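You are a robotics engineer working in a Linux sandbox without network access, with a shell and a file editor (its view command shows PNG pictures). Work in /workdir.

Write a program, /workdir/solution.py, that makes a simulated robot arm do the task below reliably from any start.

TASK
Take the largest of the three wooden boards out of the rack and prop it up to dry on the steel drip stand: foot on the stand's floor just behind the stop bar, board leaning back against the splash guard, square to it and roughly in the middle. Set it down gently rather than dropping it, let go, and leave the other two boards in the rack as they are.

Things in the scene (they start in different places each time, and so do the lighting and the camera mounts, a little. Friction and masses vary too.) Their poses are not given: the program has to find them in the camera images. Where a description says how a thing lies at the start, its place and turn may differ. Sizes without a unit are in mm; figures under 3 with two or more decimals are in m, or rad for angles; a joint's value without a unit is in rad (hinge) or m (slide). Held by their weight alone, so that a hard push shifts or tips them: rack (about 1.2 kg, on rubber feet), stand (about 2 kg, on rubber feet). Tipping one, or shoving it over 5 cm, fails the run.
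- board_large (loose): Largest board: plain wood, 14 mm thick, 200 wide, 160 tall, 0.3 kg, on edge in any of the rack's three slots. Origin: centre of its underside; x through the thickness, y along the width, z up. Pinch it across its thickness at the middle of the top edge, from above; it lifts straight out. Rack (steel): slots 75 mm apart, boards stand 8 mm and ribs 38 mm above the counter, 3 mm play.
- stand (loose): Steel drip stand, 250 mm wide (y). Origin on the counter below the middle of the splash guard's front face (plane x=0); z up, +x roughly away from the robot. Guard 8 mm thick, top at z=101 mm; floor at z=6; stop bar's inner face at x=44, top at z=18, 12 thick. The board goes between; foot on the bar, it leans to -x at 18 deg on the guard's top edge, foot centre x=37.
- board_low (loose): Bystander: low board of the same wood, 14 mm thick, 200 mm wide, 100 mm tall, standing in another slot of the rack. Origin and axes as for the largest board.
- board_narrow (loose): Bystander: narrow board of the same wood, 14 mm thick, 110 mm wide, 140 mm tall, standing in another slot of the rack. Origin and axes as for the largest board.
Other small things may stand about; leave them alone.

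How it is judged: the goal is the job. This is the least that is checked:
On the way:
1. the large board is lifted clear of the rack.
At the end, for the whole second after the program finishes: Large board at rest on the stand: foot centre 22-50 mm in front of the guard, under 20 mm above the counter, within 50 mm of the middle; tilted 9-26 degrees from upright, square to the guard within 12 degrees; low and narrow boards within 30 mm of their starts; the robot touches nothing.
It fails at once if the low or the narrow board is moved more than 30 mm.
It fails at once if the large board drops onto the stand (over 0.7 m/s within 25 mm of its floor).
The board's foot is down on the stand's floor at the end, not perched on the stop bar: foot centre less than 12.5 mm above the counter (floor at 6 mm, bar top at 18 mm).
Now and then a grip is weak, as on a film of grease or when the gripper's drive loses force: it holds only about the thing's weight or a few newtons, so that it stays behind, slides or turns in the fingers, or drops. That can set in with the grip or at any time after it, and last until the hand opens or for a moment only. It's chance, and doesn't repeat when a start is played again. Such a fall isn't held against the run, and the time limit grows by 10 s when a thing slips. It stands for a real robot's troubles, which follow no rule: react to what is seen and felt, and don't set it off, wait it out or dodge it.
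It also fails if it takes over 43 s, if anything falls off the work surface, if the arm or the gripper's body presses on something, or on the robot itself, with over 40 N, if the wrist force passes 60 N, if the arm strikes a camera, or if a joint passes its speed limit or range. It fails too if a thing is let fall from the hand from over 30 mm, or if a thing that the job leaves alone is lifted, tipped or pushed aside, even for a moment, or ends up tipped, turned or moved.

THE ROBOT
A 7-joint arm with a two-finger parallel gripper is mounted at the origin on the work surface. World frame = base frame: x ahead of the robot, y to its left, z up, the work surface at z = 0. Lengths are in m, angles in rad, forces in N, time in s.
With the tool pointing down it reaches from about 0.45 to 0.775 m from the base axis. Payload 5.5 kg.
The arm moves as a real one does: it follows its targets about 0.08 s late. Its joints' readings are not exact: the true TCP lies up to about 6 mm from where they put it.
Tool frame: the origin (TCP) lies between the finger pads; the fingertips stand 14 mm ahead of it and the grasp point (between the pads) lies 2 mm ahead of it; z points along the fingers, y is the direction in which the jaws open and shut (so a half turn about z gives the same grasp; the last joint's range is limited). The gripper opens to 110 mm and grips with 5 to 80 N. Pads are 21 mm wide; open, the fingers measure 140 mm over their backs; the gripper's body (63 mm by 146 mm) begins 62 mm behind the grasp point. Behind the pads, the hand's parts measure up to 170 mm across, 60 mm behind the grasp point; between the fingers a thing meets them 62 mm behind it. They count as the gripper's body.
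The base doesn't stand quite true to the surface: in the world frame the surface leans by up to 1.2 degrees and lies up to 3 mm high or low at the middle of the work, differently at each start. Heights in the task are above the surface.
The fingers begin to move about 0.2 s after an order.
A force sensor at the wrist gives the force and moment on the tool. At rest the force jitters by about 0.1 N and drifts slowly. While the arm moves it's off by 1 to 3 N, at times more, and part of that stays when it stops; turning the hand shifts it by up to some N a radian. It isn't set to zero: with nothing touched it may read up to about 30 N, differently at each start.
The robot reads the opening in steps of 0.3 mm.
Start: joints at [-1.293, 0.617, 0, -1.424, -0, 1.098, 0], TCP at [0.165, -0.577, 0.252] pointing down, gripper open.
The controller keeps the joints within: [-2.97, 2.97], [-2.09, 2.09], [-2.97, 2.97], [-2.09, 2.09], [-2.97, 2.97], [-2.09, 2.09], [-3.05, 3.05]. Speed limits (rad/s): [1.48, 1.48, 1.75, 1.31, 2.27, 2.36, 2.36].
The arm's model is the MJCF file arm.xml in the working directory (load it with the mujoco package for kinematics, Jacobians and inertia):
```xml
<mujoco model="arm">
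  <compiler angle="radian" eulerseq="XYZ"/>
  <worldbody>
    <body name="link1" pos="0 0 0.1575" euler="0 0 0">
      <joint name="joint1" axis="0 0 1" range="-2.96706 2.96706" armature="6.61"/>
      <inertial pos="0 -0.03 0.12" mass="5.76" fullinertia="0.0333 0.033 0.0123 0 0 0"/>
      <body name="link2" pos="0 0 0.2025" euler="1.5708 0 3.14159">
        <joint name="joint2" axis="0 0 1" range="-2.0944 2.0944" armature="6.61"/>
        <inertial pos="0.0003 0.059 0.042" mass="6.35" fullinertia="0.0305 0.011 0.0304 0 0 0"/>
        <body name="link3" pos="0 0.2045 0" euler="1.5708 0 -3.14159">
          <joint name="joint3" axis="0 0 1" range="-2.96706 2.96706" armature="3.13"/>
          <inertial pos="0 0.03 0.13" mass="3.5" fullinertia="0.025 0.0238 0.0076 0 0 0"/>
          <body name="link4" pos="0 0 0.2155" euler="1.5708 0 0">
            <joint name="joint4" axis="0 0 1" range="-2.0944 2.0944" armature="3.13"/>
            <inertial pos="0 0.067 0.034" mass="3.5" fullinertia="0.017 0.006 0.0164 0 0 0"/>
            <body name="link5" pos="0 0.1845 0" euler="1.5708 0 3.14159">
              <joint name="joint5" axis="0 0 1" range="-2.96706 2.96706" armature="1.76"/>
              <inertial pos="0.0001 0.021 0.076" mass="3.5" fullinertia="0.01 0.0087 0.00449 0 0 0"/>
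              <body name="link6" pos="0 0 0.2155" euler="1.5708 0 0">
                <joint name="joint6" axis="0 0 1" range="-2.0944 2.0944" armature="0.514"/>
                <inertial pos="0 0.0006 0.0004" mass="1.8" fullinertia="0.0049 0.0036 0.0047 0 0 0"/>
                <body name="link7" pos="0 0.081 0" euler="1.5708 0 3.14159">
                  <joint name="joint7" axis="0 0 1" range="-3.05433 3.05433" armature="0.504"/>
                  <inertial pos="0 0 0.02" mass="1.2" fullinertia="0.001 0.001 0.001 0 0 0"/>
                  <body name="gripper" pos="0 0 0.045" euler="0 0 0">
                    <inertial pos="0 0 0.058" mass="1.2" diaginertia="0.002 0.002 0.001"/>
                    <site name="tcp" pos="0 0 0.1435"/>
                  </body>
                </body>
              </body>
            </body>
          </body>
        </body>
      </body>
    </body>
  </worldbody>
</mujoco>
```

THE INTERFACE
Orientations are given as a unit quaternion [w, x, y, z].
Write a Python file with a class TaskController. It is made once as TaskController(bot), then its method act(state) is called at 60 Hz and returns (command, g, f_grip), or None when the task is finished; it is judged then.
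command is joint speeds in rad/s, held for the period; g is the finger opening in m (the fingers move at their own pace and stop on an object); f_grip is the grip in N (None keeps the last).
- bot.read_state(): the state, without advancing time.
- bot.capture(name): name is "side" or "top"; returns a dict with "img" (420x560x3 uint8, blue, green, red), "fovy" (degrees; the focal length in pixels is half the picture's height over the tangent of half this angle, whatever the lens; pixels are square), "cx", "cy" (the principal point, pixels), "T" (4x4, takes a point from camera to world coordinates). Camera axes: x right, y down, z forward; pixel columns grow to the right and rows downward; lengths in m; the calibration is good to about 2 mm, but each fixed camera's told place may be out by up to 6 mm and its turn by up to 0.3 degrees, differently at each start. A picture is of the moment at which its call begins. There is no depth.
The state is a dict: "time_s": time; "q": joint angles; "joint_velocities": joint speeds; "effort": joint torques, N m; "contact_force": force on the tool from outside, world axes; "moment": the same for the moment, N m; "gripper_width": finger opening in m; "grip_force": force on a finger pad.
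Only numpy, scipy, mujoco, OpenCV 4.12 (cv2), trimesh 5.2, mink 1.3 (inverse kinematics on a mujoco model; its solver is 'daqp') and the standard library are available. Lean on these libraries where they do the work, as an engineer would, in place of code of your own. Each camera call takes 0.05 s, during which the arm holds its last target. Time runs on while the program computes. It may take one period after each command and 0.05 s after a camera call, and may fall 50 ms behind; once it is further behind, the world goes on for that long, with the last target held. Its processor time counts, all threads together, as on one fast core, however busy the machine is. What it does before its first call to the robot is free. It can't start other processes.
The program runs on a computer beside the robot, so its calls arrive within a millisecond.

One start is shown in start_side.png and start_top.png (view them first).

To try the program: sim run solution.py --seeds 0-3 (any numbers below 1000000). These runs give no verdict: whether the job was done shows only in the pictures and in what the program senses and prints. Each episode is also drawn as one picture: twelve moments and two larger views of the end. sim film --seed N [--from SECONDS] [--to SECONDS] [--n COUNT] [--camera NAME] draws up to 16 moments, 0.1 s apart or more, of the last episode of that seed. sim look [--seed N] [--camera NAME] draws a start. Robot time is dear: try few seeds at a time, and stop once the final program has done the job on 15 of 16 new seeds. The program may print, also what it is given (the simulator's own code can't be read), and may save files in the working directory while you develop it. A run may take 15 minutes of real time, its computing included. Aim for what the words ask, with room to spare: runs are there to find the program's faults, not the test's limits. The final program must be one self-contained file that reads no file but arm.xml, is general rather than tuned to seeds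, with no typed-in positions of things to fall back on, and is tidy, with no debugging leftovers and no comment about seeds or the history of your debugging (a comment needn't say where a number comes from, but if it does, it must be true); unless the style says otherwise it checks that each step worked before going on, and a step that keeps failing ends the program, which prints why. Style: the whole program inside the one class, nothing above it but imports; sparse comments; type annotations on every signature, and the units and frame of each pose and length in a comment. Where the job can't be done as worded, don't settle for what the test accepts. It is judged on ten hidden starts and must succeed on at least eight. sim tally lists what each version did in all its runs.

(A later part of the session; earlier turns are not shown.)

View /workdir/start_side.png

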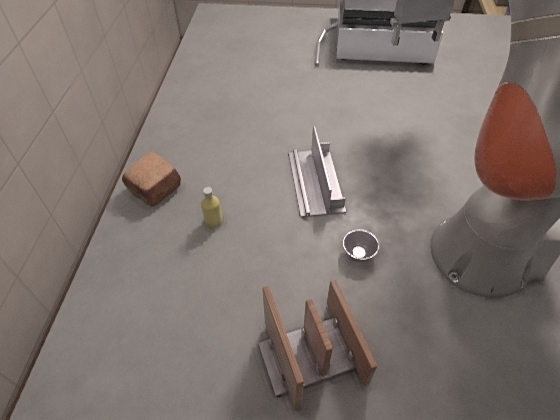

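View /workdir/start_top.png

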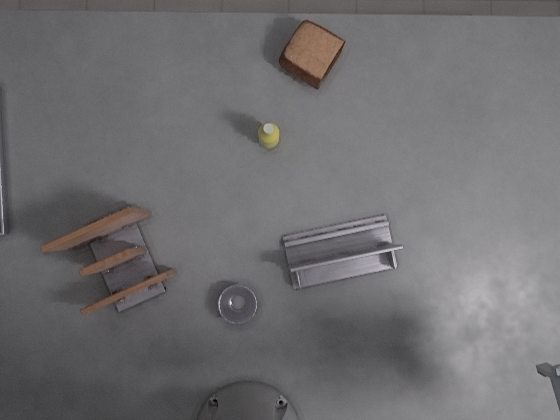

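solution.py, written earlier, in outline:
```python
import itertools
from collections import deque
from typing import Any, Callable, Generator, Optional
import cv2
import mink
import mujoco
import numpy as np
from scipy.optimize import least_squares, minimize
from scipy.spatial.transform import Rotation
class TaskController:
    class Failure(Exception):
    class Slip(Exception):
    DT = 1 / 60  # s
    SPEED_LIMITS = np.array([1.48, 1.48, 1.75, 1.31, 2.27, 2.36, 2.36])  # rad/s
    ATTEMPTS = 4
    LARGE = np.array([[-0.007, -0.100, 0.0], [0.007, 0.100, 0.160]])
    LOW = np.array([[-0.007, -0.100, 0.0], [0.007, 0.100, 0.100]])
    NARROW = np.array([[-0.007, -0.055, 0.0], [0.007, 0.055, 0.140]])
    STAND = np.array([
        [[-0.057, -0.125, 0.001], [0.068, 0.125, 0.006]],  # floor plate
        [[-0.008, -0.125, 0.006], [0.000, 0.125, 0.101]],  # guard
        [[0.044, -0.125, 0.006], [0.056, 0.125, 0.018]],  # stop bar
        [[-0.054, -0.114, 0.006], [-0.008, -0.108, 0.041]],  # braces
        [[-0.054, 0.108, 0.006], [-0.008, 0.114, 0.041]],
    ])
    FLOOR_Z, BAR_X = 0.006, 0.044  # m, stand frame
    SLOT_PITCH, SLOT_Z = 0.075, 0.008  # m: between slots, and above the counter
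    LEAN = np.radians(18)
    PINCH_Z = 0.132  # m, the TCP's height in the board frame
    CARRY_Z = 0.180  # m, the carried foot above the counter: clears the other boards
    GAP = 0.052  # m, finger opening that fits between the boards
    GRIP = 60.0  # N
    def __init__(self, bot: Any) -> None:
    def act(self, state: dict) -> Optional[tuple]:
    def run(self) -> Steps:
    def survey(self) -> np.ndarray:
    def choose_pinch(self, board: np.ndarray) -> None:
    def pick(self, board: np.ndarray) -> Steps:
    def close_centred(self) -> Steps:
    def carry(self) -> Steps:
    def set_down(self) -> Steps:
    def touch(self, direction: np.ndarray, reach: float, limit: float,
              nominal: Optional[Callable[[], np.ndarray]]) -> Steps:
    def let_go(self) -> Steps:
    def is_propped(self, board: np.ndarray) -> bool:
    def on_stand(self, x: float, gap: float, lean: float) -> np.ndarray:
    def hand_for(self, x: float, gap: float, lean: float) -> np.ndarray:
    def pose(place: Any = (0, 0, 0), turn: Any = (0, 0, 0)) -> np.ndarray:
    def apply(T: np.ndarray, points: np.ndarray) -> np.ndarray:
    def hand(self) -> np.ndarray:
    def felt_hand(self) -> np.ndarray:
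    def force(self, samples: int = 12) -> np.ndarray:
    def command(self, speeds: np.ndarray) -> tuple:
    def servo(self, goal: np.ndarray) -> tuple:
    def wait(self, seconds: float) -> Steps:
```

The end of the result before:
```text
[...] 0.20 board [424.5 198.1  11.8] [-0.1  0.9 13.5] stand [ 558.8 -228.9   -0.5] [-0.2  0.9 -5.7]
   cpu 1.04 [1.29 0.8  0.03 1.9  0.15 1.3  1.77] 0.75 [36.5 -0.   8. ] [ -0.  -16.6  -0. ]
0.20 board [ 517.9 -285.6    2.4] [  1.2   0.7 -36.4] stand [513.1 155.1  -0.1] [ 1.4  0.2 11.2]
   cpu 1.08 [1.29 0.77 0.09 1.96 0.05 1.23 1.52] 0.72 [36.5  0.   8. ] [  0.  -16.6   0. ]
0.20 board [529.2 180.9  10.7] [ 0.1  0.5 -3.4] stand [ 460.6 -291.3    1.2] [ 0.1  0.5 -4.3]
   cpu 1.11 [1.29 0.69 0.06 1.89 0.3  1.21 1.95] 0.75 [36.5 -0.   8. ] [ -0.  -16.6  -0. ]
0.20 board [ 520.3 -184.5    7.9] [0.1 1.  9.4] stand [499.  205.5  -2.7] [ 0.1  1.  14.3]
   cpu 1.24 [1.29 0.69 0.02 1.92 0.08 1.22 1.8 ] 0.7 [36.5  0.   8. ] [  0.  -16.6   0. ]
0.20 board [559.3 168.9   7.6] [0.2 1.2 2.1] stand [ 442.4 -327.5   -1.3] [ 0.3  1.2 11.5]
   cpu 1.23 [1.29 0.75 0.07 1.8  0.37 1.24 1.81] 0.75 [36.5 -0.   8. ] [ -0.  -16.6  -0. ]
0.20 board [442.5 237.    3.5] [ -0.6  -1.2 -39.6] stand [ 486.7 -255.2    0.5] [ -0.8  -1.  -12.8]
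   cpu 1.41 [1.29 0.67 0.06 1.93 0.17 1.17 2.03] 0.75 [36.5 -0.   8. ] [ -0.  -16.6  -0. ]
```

```bash
cd /workdir; time sim run dev.py --seeds 0-1
```

```text
seed 0: ran (19.6 s, 1.2 s of it while the program computed)
  peaks (forces smoothed over 0.04 s; joint_speed as a share of its limit): {'wrist_N': 25.14, 'joint_speed': 0.85}
  printed:
    log 16793_3095
    0.00 board [446.1 158.2   9.8] [  0.2   0.5 -13.9] stand [ 515.8 -242.3   -0.2] [0.3 0.5 7.9]
    4.72 close
    6.25 closed [ 0.  0. -0.] [0. 0. 0.] 0.0139 60.0
    6.25 held [ 1.3 -7.1 -8.7] [-1.7 -0.1  0.1] 0.55
    7.00 held [ 0.1 -3.4  1.6] [-1.6 -0.1 -0.1] 0.53
    9.61 held [ 2.9  3.7 -0.8] [ 1.4 -0.3  0.5] 0.77
    11.41 held [ 0.6 79.8 13.6] [34.3 -0.8  0.7] 0.93
    12.80 touch True [-1.1  0.  -9.3] [ 0. -0.  0.] at [28.1 -0.   6.9] [-0. -7.  0.]
    14.58 touch True [-2.3 -0.   0.4] [ 0. -0.  0.] at [37.   0.  10.2] [  0. -10.  -0.]
    16.00 touch True [ 0. -0.  0.] [ 0. -0.  0.] at [36.5  0.   9. ] [  0.  -16.5  -0. ]
    18.20 final [ 35.7 -12.3   5.1] [  0.1 -17.4   0.1]
    The board is propped on the stand.
    18.20 end; max|q| [1.29 0.72 0.33 2.05 1.39 1.25 2.13]
seed 1: ran (19.35 s, 1.43 s of it while the program computed)
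  peaks (forces smoothed over 0.04 s; joint_speed as a share of its limit): {'wrist_N': 24.91, 'joint_speed': 0.69}
  printed:
    log 16792_3096
    0.00 board [ 517.1 -336.6    9.7] [-0.1  0.1 13.9] stand [557.4 220.   -0.1] [-0.1  0.1 -3.1]
    3.20 close
    4.73 closed [ 0.   0.1 -0. ] [-0.  0. -0.] 0.0139 60.0
    4.73 held [-5.4 -0.4 -8.7] [-0.1 -0.  -0.3] 0.57
    5.55 held [-0.2 -8.4  7.1] [-3.6  0.1 -0.2] 0.61
    8.35 held [-2.3 -9.7  0.8] [ 0.4 -0.3  0.4] 0.46
    10.35 held [  0.2 -11.1   5. ] [-4.9 -0.1 -0. ] 0.47
    12.36 touch True [-0.5 -0.  -3.7] [-0.  0. -0.] at [28.  -0.   6.9] [-0. -7. -0.]
    14.06 touch True [-1.5  0.   0.3] [-0.  0. -0.] at [37.   0.  10.2] [  0. -10.   0.]
    15.59 touch True [ 0. -0.  0.] [-0.  0. -0.] at [36.5  0.   7.9] [  0.  -16.5   0. ]
    17.79 final [34.5 13.1  6.1] [  0.1 -16.1  -0.8]
    The board is propped on the stand.
    17.79 end; max|q| [1.29 0.8  0.03 1.76 0.12 1.28 2.14]
seed 0 drawn, picture: /workdir/pics/film_14_0.png
seed 1 drawn, picture: /workdir/pics/film_14_1.png
2 run

real	1m3.061s
user	0m0.034s
sys	0m0.021s
```

View /workdir/pics/film_14_0.png

```bash
cd /workdir; cat > plot.py <<'E'
import pickle,sys,numpy as np,cv2
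def plot(tags,t0=0,t1=99):
    out=[]
    for tag in tags:
        L=pickle.load(open(f'logs/{tag}.pkl','rb'))['L']; L[:,1:7]-=L[0,1:7]; L=L[(L[:,0]>t0)&(L[:,0]<t1)]
        for cols,sc,name in ((L[:,1:4],1,'F'),(L[:,4:7],1,'M'),(np.c_[L[:,7]*1000,L[:,8],L[:,11]*300],1,'w,grip,z'),((L[:,12:15]-L[:,9:12]).clip(-.003,.003)*1000,1,'lag')):
            im=np.full((240,1800,3),255,np.uint8); lo,hi=cols.min(),cols.max()
            X=lambda t:(t-L[0,0])/(L[-1,0]-L[0,0])*1740+55
            for t in range(int(L[0,0])+1,int(L[-1,0])+1): cv2.line(im,(int(X(t)),0),(int(X(t)),240),(220,)*3); cv2.putText(im,str(t),(int(X(t)),235),0,.4,0)
            for y in np.linspace(lo,hi,5): yy=int(225-(y-lo)/(hi-lo)*210); cv2.line(im,(50,yy),(1800,yy),(220,)*3); cv2.putText(im,f'{y:.2f}',(0,yy),0,.4,0)
            for c,col in zip(cols.T,((0,0,255),(0,160,0),(255,0,0))): cv2.polylines(im,[np.int32(np.c_[X(L[:,0]),225-(c-lo)/(hi-lo)*210])],False,col)
            cv2.putText(im,tag+' '+name,(60,15),0,.5,0); out.append(im)
    cv2.imwrite('pics/plot.png',np.vstack(out))
if __name__=='__main__': plot(sys.argv[3:],float(sys.argv[1]),float(sys.argv[2]))
E
python plot.py 0 99 16793_3095 16792_3096
cat > shots.py <<'E'
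import pickle,sys,numpy as np,cv2
from solution import TaskController
c=TaskController(None); rows=[]
for tag in sys.argv[1:]:
    d=pickle.load(open(f'logs/{tag}.pkl','rb')); c.stand=d['stand']; r=[]
    for t,n,s,h,held in d['shots'][2:]:
        v=c.make_view(s,d['shifts'][n]); u,w=c.project(v,h@held,np.array([0,0,.06])).astype(int)
        im=cv2.copyMakeBorder(s['img'],200,200,200,200,0)[w+110:w+290,u+140:u+260]
        im=cv2.resize(im,None,fx=2.5,fy=2.5,interpolation=cv2.INTER_CUBIC); cv2.putText(im,f'{t:.1f} {n}',(5,15),0,.5,(0,255,0)); r.append(im)
    r+= [r[0]*0]*(-len(r)%6)
    rows+=[np.hstack(r[i:i+6]) for i in range(0,len(r),6)]
cv2.imwrite('pics/shots.png',np.vstack(rows))
E
python shots.py 16793_3095 16792_3096
```

View /workdir/pics/plot.png

View /workdir/pics/shots.png

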